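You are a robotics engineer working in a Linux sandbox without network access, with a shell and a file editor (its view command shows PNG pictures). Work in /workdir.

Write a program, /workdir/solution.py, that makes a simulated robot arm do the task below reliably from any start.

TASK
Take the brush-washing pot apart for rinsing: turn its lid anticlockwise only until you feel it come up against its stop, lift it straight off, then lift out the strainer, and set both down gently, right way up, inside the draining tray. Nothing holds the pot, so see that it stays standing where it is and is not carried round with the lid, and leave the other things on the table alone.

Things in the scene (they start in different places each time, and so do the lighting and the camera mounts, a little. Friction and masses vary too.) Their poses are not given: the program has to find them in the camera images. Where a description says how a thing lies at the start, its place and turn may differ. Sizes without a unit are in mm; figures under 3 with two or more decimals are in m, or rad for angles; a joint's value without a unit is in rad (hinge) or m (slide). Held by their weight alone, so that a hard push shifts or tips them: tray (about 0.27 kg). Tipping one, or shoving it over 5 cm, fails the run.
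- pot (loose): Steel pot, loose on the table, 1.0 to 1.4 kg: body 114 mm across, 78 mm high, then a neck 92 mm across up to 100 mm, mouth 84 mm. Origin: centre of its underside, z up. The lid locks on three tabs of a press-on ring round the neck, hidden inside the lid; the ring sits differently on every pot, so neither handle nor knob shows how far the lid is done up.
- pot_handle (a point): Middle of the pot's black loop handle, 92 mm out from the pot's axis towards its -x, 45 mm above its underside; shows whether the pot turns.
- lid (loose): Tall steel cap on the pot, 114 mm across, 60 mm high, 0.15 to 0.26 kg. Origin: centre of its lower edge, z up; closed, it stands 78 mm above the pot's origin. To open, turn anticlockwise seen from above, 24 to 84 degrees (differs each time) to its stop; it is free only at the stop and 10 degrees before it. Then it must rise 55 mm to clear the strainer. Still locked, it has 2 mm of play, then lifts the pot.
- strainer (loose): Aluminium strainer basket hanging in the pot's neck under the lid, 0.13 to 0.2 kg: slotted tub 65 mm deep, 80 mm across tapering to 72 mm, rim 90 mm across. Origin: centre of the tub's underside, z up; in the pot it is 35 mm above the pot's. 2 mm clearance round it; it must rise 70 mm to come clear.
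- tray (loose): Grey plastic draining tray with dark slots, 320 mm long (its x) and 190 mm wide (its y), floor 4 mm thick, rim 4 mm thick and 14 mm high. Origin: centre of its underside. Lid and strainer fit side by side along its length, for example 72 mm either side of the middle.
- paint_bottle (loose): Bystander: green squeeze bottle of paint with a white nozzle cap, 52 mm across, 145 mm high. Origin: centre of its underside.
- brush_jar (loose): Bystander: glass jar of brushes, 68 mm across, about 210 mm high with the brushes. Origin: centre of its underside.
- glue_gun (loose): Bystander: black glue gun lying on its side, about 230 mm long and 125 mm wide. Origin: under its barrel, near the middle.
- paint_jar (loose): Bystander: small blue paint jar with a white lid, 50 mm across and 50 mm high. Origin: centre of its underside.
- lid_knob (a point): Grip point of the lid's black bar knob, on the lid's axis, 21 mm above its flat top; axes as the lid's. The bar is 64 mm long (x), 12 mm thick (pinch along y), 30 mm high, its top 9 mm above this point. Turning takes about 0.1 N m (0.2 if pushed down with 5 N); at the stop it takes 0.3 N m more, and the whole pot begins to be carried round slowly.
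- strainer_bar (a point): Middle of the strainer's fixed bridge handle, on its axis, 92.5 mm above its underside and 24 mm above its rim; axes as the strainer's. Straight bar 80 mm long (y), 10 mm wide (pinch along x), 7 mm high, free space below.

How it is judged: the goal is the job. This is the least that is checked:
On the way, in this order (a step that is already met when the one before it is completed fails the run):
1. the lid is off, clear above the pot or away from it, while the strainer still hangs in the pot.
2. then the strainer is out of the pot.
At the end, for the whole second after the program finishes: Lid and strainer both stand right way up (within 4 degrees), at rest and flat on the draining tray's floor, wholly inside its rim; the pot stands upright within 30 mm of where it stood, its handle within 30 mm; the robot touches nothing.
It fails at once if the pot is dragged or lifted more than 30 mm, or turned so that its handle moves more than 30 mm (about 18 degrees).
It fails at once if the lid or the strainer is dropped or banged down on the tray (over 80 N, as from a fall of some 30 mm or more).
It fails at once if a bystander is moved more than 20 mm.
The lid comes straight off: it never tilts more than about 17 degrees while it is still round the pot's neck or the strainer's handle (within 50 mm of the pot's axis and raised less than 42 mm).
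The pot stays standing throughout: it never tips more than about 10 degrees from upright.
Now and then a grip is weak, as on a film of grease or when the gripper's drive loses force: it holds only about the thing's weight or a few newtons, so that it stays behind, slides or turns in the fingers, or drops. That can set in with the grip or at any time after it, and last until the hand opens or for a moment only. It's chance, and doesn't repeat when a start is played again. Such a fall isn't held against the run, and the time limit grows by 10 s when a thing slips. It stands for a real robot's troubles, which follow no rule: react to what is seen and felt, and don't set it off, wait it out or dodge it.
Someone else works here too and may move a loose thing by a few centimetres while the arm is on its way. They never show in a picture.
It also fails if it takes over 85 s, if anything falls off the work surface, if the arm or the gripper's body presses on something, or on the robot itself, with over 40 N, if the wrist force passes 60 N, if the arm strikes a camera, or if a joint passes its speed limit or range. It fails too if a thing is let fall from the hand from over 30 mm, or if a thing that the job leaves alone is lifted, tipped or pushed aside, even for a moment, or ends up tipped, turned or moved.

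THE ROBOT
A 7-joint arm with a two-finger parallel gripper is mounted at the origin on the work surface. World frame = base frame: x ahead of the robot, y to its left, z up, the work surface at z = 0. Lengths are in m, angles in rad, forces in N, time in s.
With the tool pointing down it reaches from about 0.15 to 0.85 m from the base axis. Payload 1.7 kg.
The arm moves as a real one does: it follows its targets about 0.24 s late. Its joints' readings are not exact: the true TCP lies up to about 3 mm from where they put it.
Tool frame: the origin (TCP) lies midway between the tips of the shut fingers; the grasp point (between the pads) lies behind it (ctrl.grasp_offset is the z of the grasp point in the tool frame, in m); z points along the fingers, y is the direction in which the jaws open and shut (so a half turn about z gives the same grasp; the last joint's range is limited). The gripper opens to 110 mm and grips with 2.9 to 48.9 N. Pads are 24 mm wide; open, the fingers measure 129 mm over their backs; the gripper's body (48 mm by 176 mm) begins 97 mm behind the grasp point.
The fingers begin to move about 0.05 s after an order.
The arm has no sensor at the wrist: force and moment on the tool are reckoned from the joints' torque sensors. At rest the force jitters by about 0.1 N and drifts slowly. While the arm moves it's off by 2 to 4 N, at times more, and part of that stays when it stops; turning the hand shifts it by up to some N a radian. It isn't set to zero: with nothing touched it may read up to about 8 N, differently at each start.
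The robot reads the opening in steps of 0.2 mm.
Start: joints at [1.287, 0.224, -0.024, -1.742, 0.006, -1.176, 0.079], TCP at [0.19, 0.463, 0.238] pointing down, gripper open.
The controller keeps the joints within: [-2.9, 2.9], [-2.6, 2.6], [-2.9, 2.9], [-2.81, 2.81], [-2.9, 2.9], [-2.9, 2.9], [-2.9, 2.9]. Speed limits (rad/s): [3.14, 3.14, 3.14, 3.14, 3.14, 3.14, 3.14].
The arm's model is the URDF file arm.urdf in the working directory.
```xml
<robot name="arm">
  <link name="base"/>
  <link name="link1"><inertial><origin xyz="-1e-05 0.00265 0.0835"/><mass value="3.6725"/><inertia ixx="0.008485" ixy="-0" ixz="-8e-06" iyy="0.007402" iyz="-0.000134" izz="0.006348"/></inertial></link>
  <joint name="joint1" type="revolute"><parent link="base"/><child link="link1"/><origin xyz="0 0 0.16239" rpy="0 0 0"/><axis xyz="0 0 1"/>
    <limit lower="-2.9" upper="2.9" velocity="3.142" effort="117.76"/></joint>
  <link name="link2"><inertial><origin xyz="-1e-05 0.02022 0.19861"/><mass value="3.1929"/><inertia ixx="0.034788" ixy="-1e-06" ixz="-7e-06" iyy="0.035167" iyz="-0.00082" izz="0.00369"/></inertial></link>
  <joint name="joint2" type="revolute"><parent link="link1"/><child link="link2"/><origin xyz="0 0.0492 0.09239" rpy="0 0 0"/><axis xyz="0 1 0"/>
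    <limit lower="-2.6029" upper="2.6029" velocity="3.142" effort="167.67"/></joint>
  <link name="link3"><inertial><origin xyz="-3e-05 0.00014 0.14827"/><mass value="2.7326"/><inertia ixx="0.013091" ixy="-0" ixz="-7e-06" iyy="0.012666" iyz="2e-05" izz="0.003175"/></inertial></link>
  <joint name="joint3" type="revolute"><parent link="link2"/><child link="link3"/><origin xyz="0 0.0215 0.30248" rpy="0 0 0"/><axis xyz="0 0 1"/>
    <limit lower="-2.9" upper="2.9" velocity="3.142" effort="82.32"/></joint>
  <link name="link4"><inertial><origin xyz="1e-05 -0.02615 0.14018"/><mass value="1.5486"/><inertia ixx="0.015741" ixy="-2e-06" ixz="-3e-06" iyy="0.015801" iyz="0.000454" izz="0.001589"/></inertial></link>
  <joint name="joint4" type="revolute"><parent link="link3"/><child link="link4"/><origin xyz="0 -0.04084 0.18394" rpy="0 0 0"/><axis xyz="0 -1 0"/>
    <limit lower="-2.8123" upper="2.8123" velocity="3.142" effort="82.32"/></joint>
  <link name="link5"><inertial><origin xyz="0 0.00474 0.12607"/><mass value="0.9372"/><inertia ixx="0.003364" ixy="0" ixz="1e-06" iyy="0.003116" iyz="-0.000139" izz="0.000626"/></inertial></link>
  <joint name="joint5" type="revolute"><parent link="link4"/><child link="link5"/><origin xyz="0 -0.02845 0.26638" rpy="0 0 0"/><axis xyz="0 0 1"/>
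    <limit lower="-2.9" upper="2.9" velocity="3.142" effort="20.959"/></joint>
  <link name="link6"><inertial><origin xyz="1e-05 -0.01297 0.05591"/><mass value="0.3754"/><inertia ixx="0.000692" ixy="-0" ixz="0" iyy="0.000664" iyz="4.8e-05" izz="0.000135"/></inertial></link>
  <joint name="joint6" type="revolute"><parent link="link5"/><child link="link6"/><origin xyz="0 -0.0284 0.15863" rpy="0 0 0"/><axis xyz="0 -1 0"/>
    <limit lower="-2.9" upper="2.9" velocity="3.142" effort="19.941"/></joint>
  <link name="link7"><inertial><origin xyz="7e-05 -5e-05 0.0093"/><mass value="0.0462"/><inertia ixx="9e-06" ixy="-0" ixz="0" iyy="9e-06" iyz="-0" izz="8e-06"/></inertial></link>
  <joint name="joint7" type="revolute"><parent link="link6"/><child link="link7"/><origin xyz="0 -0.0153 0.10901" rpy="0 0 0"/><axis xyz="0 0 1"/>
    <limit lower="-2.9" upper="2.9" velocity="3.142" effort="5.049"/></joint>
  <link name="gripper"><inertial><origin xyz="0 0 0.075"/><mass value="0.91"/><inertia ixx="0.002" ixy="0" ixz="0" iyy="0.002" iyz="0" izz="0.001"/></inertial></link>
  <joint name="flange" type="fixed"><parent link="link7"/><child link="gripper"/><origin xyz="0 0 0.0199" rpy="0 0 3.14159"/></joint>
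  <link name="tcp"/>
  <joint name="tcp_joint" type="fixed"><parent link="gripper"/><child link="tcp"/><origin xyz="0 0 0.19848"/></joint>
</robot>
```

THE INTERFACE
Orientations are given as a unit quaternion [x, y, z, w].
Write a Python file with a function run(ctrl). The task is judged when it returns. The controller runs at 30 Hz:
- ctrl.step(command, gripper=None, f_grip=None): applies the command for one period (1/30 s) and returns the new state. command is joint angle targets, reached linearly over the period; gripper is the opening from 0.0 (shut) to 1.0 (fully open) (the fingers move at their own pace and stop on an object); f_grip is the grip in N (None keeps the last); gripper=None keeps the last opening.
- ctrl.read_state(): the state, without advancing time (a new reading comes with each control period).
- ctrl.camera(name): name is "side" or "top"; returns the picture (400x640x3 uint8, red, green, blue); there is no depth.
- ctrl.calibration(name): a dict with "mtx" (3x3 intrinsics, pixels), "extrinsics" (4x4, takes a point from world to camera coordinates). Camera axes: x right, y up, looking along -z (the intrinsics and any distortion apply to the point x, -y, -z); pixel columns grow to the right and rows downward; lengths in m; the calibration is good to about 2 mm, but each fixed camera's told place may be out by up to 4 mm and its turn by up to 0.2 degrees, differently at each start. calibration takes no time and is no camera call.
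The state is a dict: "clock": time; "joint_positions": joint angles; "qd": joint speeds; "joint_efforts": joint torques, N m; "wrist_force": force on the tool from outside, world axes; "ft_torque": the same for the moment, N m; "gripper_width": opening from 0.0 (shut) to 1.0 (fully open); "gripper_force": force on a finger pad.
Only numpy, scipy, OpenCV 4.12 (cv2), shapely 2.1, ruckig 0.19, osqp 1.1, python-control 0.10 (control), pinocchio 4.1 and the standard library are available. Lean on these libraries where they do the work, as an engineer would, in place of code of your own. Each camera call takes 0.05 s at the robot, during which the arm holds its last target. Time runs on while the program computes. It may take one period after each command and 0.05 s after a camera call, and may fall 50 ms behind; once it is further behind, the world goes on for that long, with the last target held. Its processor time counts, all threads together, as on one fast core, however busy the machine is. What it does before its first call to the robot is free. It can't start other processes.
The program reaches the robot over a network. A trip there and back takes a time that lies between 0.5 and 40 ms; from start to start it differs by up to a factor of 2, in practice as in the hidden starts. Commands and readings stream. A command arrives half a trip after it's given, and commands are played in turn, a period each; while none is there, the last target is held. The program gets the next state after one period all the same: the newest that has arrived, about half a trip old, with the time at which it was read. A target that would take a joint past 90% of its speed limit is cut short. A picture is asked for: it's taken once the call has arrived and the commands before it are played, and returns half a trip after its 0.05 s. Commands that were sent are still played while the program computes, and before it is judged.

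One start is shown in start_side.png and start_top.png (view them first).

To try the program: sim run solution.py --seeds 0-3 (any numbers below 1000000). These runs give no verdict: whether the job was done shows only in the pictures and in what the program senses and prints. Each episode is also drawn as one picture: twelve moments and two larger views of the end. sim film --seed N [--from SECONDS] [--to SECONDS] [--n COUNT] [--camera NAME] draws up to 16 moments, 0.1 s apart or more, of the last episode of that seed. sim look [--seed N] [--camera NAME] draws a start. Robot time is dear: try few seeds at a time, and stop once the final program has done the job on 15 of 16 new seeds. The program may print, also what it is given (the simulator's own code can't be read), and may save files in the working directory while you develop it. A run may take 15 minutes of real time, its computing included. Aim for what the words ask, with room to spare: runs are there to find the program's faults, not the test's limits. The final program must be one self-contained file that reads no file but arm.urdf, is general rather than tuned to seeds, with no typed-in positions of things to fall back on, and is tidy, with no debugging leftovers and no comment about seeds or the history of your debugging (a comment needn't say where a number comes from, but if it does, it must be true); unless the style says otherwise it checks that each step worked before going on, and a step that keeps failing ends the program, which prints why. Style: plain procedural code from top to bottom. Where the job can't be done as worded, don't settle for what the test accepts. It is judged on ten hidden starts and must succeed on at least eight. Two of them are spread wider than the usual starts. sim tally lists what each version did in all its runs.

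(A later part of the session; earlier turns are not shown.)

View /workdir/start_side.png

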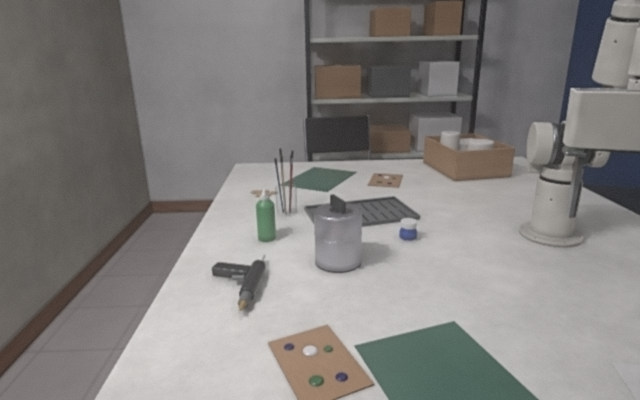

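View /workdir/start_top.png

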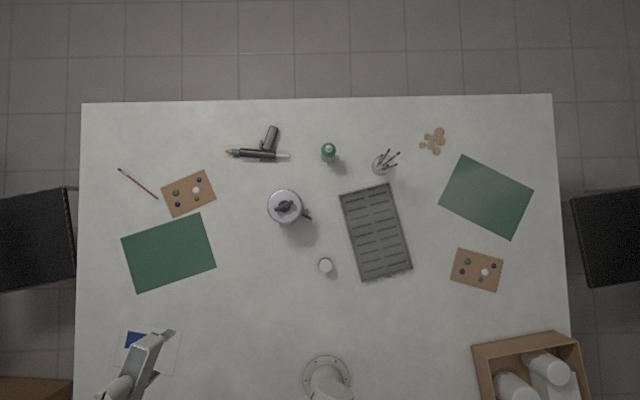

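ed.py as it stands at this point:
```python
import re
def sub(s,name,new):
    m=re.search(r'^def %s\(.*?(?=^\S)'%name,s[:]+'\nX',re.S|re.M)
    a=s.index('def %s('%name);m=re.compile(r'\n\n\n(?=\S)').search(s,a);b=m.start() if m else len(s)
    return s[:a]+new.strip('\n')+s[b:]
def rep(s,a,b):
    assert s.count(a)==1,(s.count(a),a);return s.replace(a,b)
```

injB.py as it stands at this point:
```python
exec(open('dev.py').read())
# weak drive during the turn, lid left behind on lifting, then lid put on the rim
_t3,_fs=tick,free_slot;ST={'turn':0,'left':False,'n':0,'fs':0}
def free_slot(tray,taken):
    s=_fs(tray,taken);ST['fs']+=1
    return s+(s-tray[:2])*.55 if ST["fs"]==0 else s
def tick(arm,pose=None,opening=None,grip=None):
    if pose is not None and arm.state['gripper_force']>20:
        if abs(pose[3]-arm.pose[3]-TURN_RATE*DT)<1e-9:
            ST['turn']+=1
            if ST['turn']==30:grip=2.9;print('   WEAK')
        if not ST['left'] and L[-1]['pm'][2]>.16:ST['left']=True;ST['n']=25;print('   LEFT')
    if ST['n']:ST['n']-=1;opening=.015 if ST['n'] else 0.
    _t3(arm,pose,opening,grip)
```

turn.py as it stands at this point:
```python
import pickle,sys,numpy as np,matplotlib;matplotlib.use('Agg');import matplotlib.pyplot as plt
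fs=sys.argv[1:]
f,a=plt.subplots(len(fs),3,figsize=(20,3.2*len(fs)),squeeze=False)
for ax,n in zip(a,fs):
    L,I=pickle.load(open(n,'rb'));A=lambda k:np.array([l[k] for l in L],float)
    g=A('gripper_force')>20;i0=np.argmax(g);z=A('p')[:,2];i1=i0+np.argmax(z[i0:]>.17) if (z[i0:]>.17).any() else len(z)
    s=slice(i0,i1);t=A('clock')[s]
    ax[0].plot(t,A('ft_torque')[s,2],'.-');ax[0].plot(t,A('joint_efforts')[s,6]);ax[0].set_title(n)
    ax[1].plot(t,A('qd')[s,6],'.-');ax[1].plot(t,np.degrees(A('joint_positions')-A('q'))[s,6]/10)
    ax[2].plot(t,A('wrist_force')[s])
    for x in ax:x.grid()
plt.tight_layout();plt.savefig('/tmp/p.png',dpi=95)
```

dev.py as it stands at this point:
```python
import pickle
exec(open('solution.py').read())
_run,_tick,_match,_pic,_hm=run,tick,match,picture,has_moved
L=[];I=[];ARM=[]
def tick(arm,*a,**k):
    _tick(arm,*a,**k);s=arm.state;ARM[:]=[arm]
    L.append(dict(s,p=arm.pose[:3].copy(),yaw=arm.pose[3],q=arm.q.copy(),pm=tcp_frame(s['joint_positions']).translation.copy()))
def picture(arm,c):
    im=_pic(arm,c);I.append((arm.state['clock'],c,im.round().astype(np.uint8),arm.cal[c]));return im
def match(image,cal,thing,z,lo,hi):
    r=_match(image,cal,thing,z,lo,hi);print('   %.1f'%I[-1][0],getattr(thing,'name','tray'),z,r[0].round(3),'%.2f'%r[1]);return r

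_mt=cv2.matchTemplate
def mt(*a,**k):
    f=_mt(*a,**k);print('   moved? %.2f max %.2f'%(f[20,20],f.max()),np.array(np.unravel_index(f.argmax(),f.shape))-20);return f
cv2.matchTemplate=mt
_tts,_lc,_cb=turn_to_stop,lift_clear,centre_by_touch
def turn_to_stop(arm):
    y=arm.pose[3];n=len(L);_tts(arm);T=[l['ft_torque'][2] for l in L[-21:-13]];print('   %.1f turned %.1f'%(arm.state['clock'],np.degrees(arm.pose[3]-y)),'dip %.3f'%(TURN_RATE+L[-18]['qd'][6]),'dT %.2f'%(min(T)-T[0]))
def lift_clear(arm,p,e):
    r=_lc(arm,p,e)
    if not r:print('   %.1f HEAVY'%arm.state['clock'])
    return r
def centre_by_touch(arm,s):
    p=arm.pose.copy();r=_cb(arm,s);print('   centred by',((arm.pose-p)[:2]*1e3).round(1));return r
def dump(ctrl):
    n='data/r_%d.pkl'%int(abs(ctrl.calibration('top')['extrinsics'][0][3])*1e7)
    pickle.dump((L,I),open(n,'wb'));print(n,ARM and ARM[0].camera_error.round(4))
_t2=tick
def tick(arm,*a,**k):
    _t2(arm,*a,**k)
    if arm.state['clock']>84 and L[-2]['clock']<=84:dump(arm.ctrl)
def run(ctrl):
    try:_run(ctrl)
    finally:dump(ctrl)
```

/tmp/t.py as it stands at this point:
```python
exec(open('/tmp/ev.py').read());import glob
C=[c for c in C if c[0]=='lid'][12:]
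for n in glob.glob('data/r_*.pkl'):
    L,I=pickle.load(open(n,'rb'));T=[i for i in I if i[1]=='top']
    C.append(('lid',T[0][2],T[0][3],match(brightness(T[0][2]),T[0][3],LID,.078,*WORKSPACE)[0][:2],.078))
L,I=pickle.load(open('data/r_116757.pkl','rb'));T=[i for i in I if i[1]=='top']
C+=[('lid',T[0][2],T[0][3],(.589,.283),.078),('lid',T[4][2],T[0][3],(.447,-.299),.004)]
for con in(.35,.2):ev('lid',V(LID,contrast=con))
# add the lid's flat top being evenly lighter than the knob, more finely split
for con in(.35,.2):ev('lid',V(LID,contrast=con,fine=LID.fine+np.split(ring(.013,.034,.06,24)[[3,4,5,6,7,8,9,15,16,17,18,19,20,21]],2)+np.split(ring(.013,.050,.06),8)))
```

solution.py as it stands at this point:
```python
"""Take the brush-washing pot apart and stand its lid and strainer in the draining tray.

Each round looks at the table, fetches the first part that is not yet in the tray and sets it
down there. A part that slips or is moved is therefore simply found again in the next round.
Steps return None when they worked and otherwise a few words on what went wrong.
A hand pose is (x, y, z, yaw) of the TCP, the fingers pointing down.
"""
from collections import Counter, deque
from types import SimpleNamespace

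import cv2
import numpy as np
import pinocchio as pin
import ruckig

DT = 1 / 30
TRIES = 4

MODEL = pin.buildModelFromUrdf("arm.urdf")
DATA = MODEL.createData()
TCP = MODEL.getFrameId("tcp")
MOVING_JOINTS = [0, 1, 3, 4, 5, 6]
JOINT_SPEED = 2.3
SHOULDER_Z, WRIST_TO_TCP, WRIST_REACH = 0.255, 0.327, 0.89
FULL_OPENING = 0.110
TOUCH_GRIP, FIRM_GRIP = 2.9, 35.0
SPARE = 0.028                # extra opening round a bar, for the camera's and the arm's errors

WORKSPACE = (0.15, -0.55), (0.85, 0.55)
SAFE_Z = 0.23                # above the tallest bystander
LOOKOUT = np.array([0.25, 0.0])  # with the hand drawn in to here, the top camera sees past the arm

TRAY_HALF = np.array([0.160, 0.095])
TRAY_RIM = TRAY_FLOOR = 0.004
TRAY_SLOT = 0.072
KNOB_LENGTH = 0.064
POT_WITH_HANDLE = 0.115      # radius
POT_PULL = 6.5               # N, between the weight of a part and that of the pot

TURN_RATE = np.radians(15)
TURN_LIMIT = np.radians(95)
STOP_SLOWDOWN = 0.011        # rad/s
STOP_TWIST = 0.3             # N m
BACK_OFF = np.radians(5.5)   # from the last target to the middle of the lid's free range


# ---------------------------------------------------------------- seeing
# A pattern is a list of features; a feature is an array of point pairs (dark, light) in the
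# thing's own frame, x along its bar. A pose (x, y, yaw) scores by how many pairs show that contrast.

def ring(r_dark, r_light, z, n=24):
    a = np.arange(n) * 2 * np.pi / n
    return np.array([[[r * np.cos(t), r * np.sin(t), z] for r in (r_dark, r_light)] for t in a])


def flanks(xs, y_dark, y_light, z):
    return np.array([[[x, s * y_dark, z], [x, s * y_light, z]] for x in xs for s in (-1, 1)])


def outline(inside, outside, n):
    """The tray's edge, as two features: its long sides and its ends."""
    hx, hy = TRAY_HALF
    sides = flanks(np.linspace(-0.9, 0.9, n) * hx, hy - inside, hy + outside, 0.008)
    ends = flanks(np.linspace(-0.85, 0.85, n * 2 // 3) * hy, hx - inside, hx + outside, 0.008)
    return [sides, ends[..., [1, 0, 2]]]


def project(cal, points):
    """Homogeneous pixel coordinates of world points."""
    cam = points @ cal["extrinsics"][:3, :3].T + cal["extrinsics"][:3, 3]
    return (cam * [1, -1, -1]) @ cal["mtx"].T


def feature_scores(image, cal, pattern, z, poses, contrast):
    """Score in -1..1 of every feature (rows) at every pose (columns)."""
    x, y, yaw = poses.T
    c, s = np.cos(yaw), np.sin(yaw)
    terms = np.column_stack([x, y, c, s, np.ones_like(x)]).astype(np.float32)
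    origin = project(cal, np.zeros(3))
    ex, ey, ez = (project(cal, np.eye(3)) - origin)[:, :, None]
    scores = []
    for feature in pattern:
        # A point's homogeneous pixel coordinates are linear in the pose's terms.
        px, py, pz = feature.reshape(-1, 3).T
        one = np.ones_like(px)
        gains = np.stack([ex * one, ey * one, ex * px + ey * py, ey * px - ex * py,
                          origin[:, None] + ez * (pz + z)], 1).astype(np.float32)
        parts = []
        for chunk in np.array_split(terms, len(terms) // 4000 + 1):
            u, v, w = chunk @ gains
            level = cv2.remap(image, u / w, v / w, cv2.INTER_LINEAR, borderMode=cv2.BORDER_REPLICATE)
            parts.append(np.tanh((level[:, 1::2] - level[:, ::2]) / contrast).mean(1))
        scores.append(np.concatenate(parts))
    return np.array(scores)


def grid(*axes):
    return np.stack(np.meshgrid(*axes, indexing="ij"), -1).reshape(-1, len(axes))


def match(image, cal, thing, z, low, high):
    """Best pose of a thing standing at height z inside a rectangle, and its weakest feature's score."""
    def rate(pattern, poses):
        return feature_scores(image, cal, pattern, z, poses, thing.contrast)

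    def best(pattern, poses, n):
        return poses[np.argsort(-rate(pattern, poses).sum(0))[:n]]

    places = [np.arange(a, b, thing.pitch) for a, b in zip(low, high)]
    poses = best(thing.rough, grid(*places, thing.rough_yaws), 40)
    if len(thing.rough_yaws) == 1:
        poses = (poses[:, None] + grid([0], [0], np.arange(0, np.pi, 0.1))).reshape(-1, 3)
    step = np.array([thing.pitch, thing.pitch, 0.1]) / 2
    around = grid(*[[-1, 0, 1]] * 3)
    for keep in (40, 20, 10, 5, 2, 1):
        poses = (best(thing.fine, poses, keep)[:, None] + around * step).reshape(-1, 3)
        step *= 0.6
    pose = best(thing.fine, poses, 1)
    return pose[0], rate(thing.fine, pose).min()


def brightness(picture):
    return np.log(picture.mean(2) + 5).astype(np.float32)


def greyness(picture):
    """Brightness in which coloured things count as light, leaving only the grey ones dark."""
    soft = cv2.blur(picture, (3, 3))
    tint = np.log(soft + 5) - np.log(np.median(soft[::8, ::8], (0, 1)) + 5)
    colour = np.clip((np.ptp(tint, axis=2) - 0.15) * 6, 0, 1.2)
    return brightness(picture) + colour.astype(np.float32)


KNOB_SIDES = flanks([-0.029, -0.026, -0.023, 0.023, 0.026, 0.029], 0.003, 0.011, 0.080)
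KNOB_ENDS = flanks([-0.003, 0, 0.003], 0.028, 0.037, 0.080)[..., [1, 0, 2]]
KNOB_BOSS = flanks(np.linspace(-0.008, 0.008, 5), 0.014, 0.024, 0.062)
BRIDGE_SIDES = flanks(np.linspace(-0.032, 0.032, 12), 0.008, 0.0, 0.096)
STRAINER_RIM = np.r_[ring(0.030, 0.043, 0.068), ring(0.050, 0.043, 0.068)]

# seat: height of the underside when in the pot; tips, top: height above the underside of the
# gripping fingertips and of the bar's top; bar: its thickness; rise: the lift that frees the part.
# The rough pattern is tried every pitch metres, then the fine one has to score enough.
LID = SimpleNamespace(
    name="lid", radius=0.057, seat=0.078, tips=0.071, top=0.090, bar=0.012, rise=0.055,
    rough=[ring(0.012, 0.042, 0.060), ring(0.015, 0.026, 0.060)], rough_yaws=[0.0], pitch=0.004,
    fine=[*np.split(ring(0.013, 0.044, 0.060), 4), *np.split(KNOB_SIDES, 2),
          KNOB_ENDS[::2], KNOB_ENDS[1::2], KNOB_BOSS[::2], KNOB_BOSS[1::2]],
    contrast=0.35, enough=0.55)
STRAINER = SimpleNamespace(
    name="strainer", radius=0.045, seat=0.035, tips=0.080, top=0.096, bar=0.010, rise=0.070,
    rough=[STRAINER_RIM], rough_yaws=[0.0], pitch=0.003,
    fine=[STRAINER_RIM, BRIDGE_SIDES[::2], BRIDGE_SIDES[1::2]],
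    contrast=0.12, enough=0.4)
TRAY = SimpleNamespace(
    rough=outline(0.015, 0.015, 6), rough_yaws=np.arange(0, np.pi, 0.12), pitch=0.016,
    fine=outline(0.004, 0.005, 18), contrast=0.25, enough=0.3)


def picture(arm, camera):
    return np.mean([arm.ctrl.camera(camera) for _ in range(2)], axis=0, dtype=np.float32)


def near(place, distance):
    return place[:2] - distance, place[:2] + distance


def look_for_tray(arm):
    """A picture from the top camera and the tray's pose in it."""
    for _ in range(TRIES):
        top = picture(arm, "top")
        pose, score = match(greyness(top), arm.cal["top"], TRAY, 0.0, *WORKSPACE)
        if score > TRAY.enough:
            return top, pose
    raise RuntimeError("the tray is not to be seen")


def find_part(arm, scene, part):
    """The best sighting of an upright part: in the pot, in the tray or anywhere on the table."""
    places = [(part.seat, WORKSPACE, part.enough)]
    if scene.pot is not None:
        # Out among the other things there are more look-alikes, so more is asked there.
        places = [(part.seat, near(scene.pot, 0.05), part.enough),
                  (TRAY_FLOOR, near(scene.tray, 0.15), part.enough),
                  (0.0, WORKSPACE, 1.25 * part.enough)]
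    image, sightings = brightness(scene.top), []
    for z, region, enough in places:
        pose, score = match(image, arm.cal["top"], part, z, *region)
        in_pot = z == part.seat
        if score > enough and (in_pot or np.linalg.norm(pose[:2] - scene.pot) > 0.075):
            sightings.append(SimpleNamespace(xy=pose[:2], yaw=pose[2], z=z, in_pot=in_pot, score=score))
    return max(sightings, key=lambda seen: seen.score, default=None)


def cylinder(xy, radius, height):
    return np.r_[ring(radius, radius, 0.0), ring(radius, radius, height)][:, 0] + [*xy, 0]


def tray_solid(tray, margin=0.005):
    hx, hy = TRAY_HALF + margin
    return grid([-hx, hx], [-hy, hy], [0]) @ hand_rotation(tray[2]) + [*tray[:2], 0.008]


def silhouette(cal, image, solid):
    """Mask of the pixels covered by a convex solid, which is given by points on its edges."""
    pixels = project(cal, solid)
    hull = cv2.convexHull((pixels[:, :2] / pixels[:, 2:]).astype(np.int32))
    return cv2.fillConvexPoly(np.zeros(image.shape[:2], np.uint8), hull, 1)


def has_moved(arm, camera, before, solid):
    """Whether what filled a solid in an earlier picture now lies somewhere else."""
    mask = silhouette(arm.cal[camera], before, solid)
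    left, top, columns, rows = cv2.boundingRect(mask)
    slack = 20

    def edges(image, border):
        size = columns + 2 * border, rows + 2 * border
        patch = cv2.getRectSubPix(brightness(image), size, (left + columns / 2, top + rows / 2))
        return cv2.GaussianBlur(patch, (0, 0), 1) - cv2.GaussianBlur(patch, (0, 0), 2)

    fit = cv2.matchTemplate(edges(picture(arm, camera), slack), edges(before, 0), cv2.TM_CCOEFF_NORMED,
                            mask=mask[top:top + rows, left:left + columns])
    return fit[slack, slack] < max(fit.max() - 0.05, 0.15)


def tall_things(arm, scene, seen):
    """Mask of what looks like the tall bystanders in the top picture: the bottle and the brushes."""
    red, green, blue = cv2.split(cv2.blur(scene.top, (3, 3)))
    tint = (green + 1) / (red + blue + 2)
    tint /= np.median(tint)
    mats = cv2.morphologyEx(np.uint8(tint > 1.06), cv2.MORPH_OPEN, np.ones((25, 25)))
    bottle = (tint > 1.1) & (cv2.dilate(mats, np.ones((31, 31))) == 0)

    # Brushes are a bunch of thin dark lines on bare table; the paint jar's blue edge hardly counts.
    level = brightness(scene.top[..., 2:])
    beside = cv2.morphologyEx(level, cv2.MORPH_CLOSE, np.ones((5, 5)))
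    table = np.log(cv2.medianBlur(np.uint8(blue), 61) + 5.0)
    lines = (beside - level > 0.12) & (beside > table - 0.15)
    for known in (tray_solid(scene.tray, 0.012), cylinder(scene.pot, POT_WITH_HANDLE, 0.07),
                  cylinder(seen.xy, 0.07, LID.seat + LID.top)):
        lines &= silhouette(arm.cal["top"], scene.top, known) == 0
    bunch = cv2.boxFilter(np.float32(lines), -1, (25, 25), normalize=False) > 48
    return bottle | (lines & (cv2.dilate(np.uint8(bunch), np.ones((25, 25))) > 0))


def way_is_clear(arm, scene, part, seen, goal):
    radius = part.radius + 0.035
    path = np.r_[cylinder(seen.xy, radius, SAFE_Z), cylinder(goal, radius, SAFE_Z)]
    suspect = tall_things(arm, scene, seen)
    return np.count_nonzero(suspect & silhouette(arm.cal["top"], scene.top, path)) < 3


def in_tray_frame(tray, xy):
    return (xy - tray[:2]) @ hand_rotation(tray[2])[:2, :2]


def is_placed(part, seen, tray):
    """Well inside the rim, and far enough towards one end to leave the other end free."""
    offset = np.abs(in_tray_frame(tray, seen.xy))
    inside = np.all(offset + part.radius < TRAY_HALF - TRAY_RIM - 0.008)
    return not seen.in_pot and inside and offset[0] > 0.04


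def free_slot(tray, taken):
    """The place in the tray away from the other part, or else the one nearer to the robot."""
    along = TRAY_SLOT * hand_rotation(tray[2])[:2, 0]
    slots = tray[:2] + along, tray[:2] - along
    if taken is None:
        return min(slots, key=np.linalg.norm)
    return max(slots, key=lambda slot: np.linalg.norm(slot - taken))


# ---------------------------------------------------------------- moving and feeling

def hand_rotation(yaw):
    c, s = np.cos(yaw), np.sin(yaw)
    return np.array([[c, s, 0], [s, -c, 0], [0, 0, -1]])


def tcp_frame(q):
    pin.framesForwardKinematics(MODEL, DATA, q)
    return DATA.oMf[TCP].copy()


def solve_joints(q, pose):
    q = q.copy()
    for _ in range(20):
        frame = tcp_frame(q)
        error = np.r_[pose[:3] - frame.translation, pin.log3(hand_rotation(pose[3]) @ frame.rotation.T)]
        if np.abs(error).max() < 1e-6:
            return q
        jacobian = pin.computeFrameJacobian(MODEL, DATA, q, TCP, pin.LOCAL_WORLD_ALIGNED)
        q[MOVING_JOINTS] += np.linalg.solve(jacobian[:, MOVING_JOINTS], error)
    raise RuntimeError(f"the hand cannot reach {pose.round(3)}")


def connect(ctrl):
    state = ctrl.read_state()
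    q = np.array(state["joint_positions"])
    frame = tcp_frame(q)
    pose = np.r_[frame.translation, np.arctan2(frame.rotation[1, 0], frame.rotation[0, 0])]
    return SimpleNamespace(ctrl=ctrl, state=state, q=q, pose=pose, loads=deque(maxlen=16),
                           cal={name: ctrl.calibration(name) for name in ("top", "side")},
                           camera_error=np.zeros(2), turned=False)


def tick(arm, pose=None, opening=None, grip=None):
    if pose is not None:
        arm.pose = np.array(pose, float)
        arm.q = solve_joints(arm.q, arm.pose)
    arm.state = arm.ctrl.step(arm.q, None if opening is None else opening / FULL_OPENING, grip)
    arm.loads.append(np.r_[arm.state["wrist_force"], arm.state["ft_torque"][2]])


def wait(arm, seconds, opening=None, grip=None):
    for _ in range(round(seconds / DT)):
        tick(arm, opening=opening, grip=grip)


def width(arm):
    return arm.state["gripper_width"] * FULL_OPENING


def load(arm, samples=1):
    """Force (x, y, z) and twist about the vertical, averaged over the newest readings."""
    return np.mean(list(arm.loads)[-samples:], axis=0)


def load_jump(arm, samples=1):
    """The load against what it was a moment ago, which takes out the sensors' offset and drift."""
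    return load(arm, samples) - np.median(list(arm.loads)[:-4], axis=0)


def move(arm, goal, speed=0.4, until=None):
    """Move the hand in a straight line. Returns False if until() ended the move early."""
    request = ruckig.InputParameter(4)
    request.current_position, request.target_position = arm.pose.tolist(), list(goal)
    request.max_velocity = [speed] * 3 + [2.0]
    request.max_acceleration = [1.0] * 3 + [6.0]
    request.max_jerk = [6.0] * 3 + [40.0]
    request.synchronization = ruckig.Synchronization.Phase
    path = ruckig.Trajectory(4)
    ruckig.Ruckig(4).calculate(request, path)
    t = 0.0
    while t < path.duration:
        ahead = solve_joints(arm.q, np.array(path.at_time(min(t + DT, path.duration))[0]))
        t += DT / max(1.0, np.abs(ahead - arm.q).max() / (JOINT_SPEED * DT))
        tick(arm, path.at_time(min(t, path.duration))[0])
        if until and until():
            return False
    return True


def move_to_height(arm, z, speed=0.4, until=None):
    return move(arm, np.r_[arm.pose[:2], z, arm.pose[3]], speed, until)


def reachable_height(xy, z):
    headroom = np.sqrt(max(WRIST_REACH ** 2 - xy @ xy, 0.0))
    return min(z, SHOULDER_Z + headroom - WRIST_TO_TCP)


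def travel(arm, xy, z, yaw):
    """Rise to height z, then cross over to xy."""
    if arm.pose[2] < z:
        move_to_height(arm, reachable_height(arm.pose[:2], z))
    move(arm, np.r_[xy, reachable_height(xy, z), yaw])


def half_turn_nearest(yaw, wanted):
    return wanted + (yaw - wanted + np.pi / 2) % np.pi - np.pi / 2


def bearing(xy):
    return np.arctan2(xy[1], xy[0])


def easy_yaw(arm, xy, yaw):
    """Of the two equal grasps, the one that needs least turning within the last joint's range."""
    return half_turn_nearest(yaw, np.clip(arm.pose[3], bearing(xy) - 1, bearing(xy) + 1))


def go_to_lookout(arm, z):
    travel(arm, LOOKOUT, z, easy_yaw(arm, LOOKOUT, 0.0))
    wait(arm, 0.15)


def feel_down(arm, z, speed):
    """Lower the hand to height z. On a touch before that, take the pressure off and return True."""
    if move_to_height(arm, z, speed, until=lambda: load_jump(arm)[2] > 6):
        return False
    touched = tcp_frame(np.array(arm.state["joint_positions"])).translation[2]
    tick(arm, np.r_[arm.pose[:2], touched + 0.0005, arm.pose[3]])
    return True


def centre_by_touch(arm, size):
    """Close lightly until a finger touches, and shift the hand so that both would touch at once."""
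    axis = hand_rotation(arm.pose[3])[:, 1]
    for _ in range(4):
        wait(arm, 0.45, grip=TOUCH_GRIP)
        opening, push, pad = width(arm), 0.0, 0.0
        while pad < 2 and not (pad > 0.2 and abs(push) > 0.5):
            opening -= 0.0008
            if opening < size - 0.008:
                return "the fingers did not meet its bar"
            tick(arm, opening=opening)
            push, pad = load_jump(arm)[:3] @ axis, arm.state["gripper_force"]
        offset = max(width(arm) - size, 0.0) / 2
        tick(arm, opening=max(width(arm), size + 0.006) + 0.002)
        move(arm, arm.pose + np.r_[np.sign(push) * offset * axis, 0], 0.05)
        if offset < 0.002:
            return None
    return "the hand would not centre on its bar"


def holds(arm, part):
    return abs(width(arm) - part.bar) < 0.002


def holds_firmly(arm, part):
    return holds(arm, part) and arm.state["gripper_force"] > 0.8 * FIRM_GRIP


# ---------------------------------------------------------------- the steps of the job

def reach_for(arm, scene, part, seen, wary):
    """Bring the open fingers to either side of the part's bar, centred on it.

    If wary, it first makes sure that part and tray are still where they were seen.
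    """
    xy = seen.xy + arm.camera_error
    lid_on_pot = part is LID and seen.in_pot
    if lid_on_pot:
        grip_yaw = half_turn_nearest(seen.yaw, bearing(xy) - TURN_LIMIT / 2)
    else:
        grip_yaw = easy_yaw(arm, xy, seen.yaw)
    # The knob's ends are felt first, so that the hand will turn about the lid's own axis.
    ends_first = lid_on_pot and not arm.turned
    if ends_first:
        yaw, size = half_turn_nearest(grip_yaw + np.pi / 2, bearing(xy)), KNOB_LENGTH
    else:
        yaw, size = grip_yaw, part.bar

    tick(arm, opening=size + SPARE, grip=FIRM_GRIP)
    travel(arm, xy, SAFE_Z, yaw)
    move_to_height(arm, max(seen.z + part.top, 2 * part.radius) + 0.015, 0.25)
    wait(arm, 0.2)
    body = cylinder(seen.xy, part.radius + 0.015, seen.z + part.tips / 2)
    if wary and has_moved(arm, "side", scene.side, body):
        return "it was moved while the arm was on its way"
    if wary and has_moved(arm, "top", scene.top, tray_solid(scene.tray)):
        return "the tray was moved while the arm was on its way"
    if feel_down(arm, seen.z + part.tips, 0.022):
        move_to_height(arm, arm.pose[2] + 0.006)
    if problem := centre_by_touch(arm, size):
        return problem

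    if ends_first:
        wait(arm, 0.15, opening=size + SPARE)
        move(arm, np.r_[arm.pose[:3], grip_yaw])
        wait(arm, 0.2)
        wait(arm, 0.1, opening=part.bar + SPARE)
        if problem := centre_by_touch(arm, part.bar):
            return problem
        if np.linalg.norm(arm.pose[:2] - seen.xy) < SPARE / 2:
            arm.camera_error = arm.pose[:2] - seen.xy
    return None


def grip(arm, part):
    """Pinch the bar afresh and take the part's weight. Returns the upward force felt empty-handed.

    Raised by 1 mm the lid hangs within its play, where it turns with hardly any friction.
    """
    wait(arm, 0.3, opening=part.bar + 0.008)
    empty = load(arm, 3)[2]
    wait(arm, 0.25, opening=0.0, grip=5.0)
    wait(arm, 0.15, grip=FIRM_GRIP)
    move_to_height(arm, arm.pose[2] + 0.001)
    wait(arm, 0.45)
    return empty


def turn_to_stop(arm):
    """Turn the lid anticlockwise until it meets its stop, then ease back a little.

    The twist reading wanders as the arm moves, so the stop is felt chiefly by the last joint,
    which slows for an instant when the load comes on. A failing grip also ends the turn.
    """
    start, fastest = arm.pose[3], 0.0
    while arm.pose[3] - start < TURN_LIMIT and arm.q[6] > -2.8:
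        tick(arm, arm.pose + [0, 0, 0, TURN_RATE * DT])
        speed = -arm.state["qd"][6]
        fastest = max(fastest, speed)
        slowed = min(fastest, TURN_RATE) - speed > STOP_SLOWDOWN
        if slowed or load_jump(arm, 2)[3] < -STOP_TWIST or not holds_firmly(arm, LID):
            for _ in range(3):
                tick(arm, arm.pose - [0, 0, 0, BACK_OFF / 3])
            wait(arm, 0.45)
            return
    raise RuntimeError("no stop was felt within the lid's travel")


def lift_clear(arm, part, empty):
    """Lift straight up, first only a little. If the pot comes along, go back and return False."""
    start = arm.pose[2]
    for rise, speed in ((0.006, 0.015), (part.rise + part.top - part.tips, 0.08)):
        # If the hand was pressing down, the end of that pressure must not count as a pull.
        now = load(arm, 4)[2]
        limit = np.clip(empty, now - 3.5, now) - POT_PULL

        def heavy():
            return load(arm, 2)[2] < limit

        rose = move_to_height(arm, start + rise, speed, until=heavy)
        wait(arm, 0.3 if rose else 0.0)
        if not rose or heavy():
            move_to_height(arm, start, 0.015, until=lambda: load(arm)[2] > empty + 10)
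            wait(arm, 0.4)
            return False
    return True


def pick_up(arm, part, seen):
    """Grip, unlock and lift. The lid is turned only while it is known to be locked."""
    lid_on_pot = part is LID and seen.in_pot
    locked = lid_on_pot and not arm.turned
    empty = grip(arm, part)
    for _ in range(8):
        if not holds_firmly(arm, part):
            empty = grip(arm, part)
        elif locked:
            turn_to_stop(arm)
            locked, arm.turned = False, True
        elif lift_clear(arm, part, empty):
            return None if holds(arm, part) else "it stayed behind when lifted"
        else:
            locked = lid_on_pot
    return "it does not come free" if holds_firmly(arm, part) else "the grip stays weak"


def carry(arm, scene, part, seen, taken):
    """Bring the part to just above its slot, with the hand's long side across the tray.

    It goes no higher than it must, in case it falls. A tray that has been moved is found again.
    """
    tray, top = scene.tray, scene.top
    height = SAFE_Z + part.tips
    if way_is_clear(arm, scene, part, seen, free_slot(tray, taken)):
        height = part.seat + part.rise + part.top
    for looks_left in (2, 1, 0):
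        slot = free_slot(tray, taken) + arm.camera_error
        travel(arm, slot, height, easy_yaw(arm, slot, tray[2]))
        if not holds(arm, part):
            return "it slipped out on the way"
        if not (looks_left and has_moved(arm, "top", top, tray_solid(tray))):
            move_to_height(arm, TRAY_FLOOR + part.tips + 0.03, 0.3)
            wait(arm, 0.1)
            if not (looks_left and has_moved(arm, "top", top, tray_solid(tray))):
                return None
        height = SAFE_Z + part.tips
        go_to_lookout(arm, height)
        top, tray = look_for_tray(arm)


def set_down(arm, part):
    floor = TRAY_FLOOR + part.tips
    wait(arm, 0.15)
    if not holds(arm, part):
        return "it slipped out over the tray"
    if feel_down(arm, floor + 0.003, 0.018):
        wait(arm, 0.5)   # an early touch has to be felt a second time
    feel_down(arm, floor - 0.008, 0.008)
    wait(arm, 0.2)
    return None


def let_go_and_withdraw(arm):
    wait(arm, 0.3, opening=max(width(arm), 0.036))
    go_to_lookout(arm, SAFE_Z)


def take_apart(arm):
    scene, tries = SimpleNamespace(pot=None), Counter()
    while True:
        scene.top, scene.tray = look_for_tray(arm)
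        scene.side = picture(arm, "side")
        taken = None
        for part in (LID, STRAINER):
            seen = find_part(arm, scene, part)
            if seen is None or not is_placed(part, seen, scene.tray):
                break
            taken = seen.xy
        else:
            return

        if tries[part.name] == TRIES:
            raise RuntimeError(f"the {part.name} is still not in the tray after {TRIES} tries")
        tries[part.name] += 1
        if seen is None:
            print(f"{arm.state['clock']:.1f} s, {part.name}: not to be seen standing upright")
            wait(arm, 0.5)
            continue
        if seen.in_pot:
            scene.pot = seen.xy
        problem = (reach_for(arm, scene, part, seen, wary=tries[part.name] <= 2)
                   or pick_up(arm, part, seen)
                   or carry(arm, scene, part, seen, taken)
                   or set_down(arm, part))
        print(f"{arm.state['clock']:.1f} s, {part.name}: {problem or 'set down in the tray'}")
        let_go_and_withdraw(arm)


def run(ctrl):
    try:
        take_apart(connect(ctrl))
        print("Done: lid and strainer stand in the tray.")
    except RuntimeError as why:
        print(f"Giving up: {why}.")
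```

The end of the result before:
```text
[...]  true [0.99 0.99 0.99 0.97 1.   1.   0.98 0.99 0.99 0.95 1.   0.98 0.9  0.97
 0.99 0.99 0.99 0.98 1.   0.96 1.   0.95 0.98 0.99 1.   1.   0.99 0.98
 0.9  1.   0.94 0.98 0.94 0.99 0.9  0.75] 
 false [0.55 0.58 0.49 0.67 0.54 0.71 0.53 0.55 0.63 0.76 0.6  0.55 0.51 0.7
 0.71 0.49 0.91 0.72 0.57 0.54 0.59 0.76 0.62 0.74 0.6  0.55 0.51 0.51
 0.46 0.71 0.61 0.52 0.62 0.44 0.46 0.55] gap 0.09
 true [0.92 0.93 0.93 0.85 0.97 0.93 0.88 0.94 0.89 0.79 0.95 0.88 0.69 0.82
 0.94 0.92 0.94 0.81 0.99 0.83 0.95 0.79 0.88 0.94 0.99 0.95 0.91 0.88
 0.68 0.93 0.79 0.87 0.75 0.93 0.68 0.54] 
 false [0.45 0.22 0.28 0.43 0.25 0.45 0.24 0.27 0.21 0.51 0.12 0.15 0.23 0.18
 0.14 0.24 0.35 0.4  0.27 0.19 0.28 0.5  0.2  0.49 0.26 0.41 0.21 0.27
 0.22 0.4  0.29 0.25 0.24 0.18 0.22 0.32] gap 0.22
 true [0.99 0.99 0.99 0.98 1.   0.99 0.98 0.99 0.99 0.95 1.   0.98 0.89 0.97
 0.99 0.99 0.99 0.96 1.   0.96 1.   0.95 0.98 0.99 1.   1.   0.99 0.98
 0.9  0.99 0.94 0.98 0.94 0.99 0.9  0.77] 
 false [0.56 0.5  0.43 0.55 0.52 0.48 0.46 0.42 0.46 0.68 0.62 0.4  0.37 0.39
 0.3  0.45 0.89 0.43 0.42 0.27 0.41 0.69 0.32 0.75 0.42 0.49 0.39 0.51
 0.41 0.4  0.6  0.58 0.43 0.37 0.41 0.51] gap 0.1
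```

```bash
cd /workdir; python - <<'E'
from ed import *
s=open('solution.py').read()
s=rep(s,'''    fine=[*np.split(ring(0.013, 0.044, 0.060), 4), *np.split(KNOB_SIDES, 2),
          KNOB_ENDS[::2], KNOB_ENDS[1::2], KNOB_BOSS[::2], KNOB_BOSS[1::2]],
    contrast=0.35, enough=0.55)''','''    fine=[*np.split(ring(0.013, 0.044, 0.060), 4), *np.split(ring(0.013, 0.050, 0.060), 8),
          *np.split(KNOB_SIDES, 2), KNOB_ENDS[::2], KNOB_ENDS[1::2], KNOB_BOSS[::2], KNOB_BOSS[1::2]],
    contrast=0.3, enough=0.42, sure=0.68)''')
s=rep(s,"contrast=0.12, enough=0.4)","contrast=0.12, enough=0.4, sure=0.5)")
s=rep(s,"1.25 * part.enough","part.sure")
s=sub(s,'turn_to_stop','''
def turn_to_stop(arm):
    """Turn the lid anticlockwise to its stop and ease back a little. False if the grip fails first.

    The twist reading wanders as the hand turns, by as much as the stop adds, so it is trusted only
    at the outset. After that the stop is felt by the last joint, which slows for an instant.
    """
    start, twist, fastest = arm.pose[3], load(arm, 4)[3], 0.0
    while arm.pose[3] - start < TURN_LIMIT and arm.q[6] > -2.8:
        tick(arm, arm.pose + [0, 0, 0, TURN_RATE * DT])
        speed = -arm.state["qd"][6]
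        fastest = max(fastest, speed)
        slowed = min(fastest, TURN_RATE) - speed > STOP_SLOWDOWN
        twisted = arm.pose[3] - start < 0.4 * TURN_RATE and twist - load(arm, 2)[3] > STOP_TWIST
        firm = holds_firmly(arm, LID)
        if slowed or twisted or not firm:
            for _ in range(3):
                tick(arm, arm.pose - [0, 0, 0, BACK_OFF / 3])
            wait(arm, 0.45)
            return firm
    raise RuntimeError("no stop was felt within the lid's travel")
''')
s=rep(s,"STOP_TWIST = 0.3             #","STOP_TWIST = 0.27            #")
s=rep(s,"STOP_SLOWDOWN = 0.011","STOP_SLOWDOWN = 0.010")
s=sub(s,'lift_clear','''
def lift_clear(arm, part, empty):
    """Lift straight up, first only a little. If the pot comes along, go back and return False."""
    start, now = arm.pose[2], load(arm, 4)[2]
    # If the hand was pressing down, the end of that pressure must not count as a pull.
    unloaded = np.clip(empty, now - 3.5, now)
    for rise, speed, pull in ((0.010, 0.015, POT_PULL),
                              (part.rise + part.top - part.tips, 0.08, POT_PULL + 1.5)):
        def heavy():
            return unloaded - load(arm, 2)[2] > pull

        rose = move_to_height(arm, start + rise, speed, until=heavy)
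        wait(arm, 0.3 if rose else 0.0)
        if not rose or heavy():
            move_to_height(arm, start, 0.015, until=lambda: load(arm)[2] > empty + 10)
            wait(arm, 0.4)
            return False
    return True
''')
s=sub(s,'pick_up','''
def pick_up(arm, part, seen):
    lid_on_pot = part is LID and seen.in_pot
    empty = grip(arm, part)
    for _ in range(6):
        if not holds_firmly(arm, part):
            empty = grip(arm, part)
        elif lid_on_pot and not arm.unlocked:
            arm.unlocked = turn_to_stop(arm)
        elif lift_clear(arm, part, empty):
            return None if holds(arm, part) else "it stayed behind when lifted"
        else:
            arm.unlocked = not lid_on_pot
            return "it does not come free"
    return "the grip stays weak"
''')
s=s.replace('arm.turned','arm.unlocked').replace('turned=False','unlocked=False')
open('solution.py','w').write(s)
d=open('dev.py').read().replace("n=len(L);_tts(arm);","n=len(L);r=_tts(arm);").replace("(min(T)-T[0]))\n","(min(T)-T[0]));return r\n");open('dev.py','w').write(d)
E
cat > /tmp/t.py <<'E'
exec(open('/tmp/ev.py').read());ev('lid',LID)
E
python /tmp/t.py; sim run dev.py --seeds 100-101 > /tmp/o.txt; sim run injB.py --seeds 6 >> /tmp/o.txt; grep -vE "^ +[0-9.]+ (tray|strainer) 0|moved\?" /tmp/o.txt; python turn.py $(grep -o 'data/r_[0-9]*.pkl' /tmp/o.txt)
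```

View /tmp/p.png

```text
 true [0.93 0.96 0.96 0.96 0.95 0.96 0.92 0.98 0.98 0.97 0.99 0.99 0.95 0.96
 0.96 0.9  0.99 0.96 0.92 0.97 0.93 0.85 0.97 0.92 0.76 0.88 0.96 0.95
 0.97 0.86 1.   0.88] 
 false [0.52 0.36 0.32 0.45 0.62 0.63 0.27 0.4  0.6  0.35 0.57 0.53 0.48 0.28
 0.33 0.6  0.41 0.49 0.29 0.32 0.52 0.59 0.28 0.32 0.26 0.32 0.18 0.31
 0.77 0.41 0.31 0.3 ] gap 0.2
seed 100: ran (51.94 s, 0.24 s of it while the program computed)
  peaks (forces smoothed over 0.04 s; joint_speed as a share of its limit): {'wrist_N': 8.81, 'joint_speed': 0.62}
  printed:
       0.0 lid 0.078 [0.589 0.282 0.97 ] 0.75
       centred by [4.5 6.6]
       centred by [-2.   1.4]
       16.3 turned 32.5 dip 0.012 dT -0.40
    25.6 s, lid: set down in the tray
       28.4 lid 0.078 [0.565 0.282 1.37 ] 0.13
       28.4 lid 0.004 [ 0.449 -0.297  0.181] 0.68
       28.4 lid 0.0 [ 0.448 -0.298  0.19 ] 0.69
       centred by [0.9 0.2]
    46.9 s, strainer: set down in the tray
       50.3 lid 0.078 [0.586 0.289 3.037] 0.08
       50.3 lid 0.004 [ 0.449 -0.297  0.183] 0.69
       50.3 lid 0.0 [ 0.449 -0.298  0.176] 0.69
    Done: lid and strainer stand in the tray.
    data/r_116757.pkl [0.0026 0.008 ]
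seed 101: ran (46.84 s, 0.23 s of it while the program computed)
  peaks (forces smoothed over 0.04 s; joint_speed as a share of its limit): {'wrist_N': 9.88, 'joint_speed': 0.62}
  printed:
       0.0 lid 0.078 [0.554 0.108 0.977] 0.94
       centred by [0.1 0.2]
       centred by [ 1.2 -0.8]
       17.1 turned 73.5 dip 0.025 dT -0.45
    24.8 s, lid: set down in the tray
       27.5 lid 0.078 [0.592 0.092 1.438] -0.13
       27.5 lid 0.004 [ 0.375 -0.252  0.07 ] 0.99
       27.5 lid 0.0 [ 0.375 -0.253  0.066] 0.99
       centred by [-1.6  0.7]
    42.5 s, strainer: set down in the tray
       45.2 lid 0.078 [0.592 0.093 1.452] 0.09
       45.2 lid 0.004 [ 0.375 -0.252  0.077] 0.99
       45.2 lid 0.0 [ 0.374 -0.253  0.077] 0.99
    Done: lid and strainer stand in the tray.
    data/r_54304.pkl [ 0.0014 -0.0007]
seed 100 drawn, picture: /workdir/pics/film_48_100.png
seed 101 drawn, picture: /workdir/pics/film_48_101.png
2 run
seed 6: ran (61.2 s, 0.23 s of it while the program computed)
  peaks (forces smoothed over 0.04 s; joint_speed as a share of its limit): {'wrist_N': 9.66, 'joint_speed': 0.62}
  printed:
       0.0 lid 0.078 [0.625 0.08  2.643] 0.93
       centred by [ 1.6 -0.9]
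       centred by [1.3 2.5]
       WEAK
       13.9 turned 9.5 dip -0.002 dT 0.00
       17.9 turned 25.5 dip 0.031 dT -0.41
       LEFT
    20.4 s, lid: it stayed behind when lifted
       22.6 lid 0.078 [0.623 0.08  0.148] 0.93
       22.6 lid 0.004 [ 0.36  -0.04   1.058] 0.13
       22.6 lid 0.0 [0.628 0.087 0.147] 0.92
       centred by [ 0.  -0.2]
    37.7 s, lid: set down in the tray
       40.2 lid 0.078 [0.613 0.112 0.215] 0.28
       40.2 lid 0.004 [ 0.414 -0.114  3.076] 0.94
       40.2 lid 0.0 [ 0.413 -0.114  3.076] 0.94
       centred by [ 0.4 -0.3]
    56.8 s, strainer: set down in the tray
       59.5 lid 0.078 [0.604 0.11  0.469] 0.17
       59.5 lid 0.004 [ 0.414 -0.114  3.08 ] 0.95
       59.5 lid 0.0 [ 0.414 -0.114  3.076] 0.95
    Done: lid and strainer stand in the tray.
    data/r_239153.pkl [0.003  0.0016]
seed 6 drawn, picture: /workdir/pics/film_49_6.png
1 run
```

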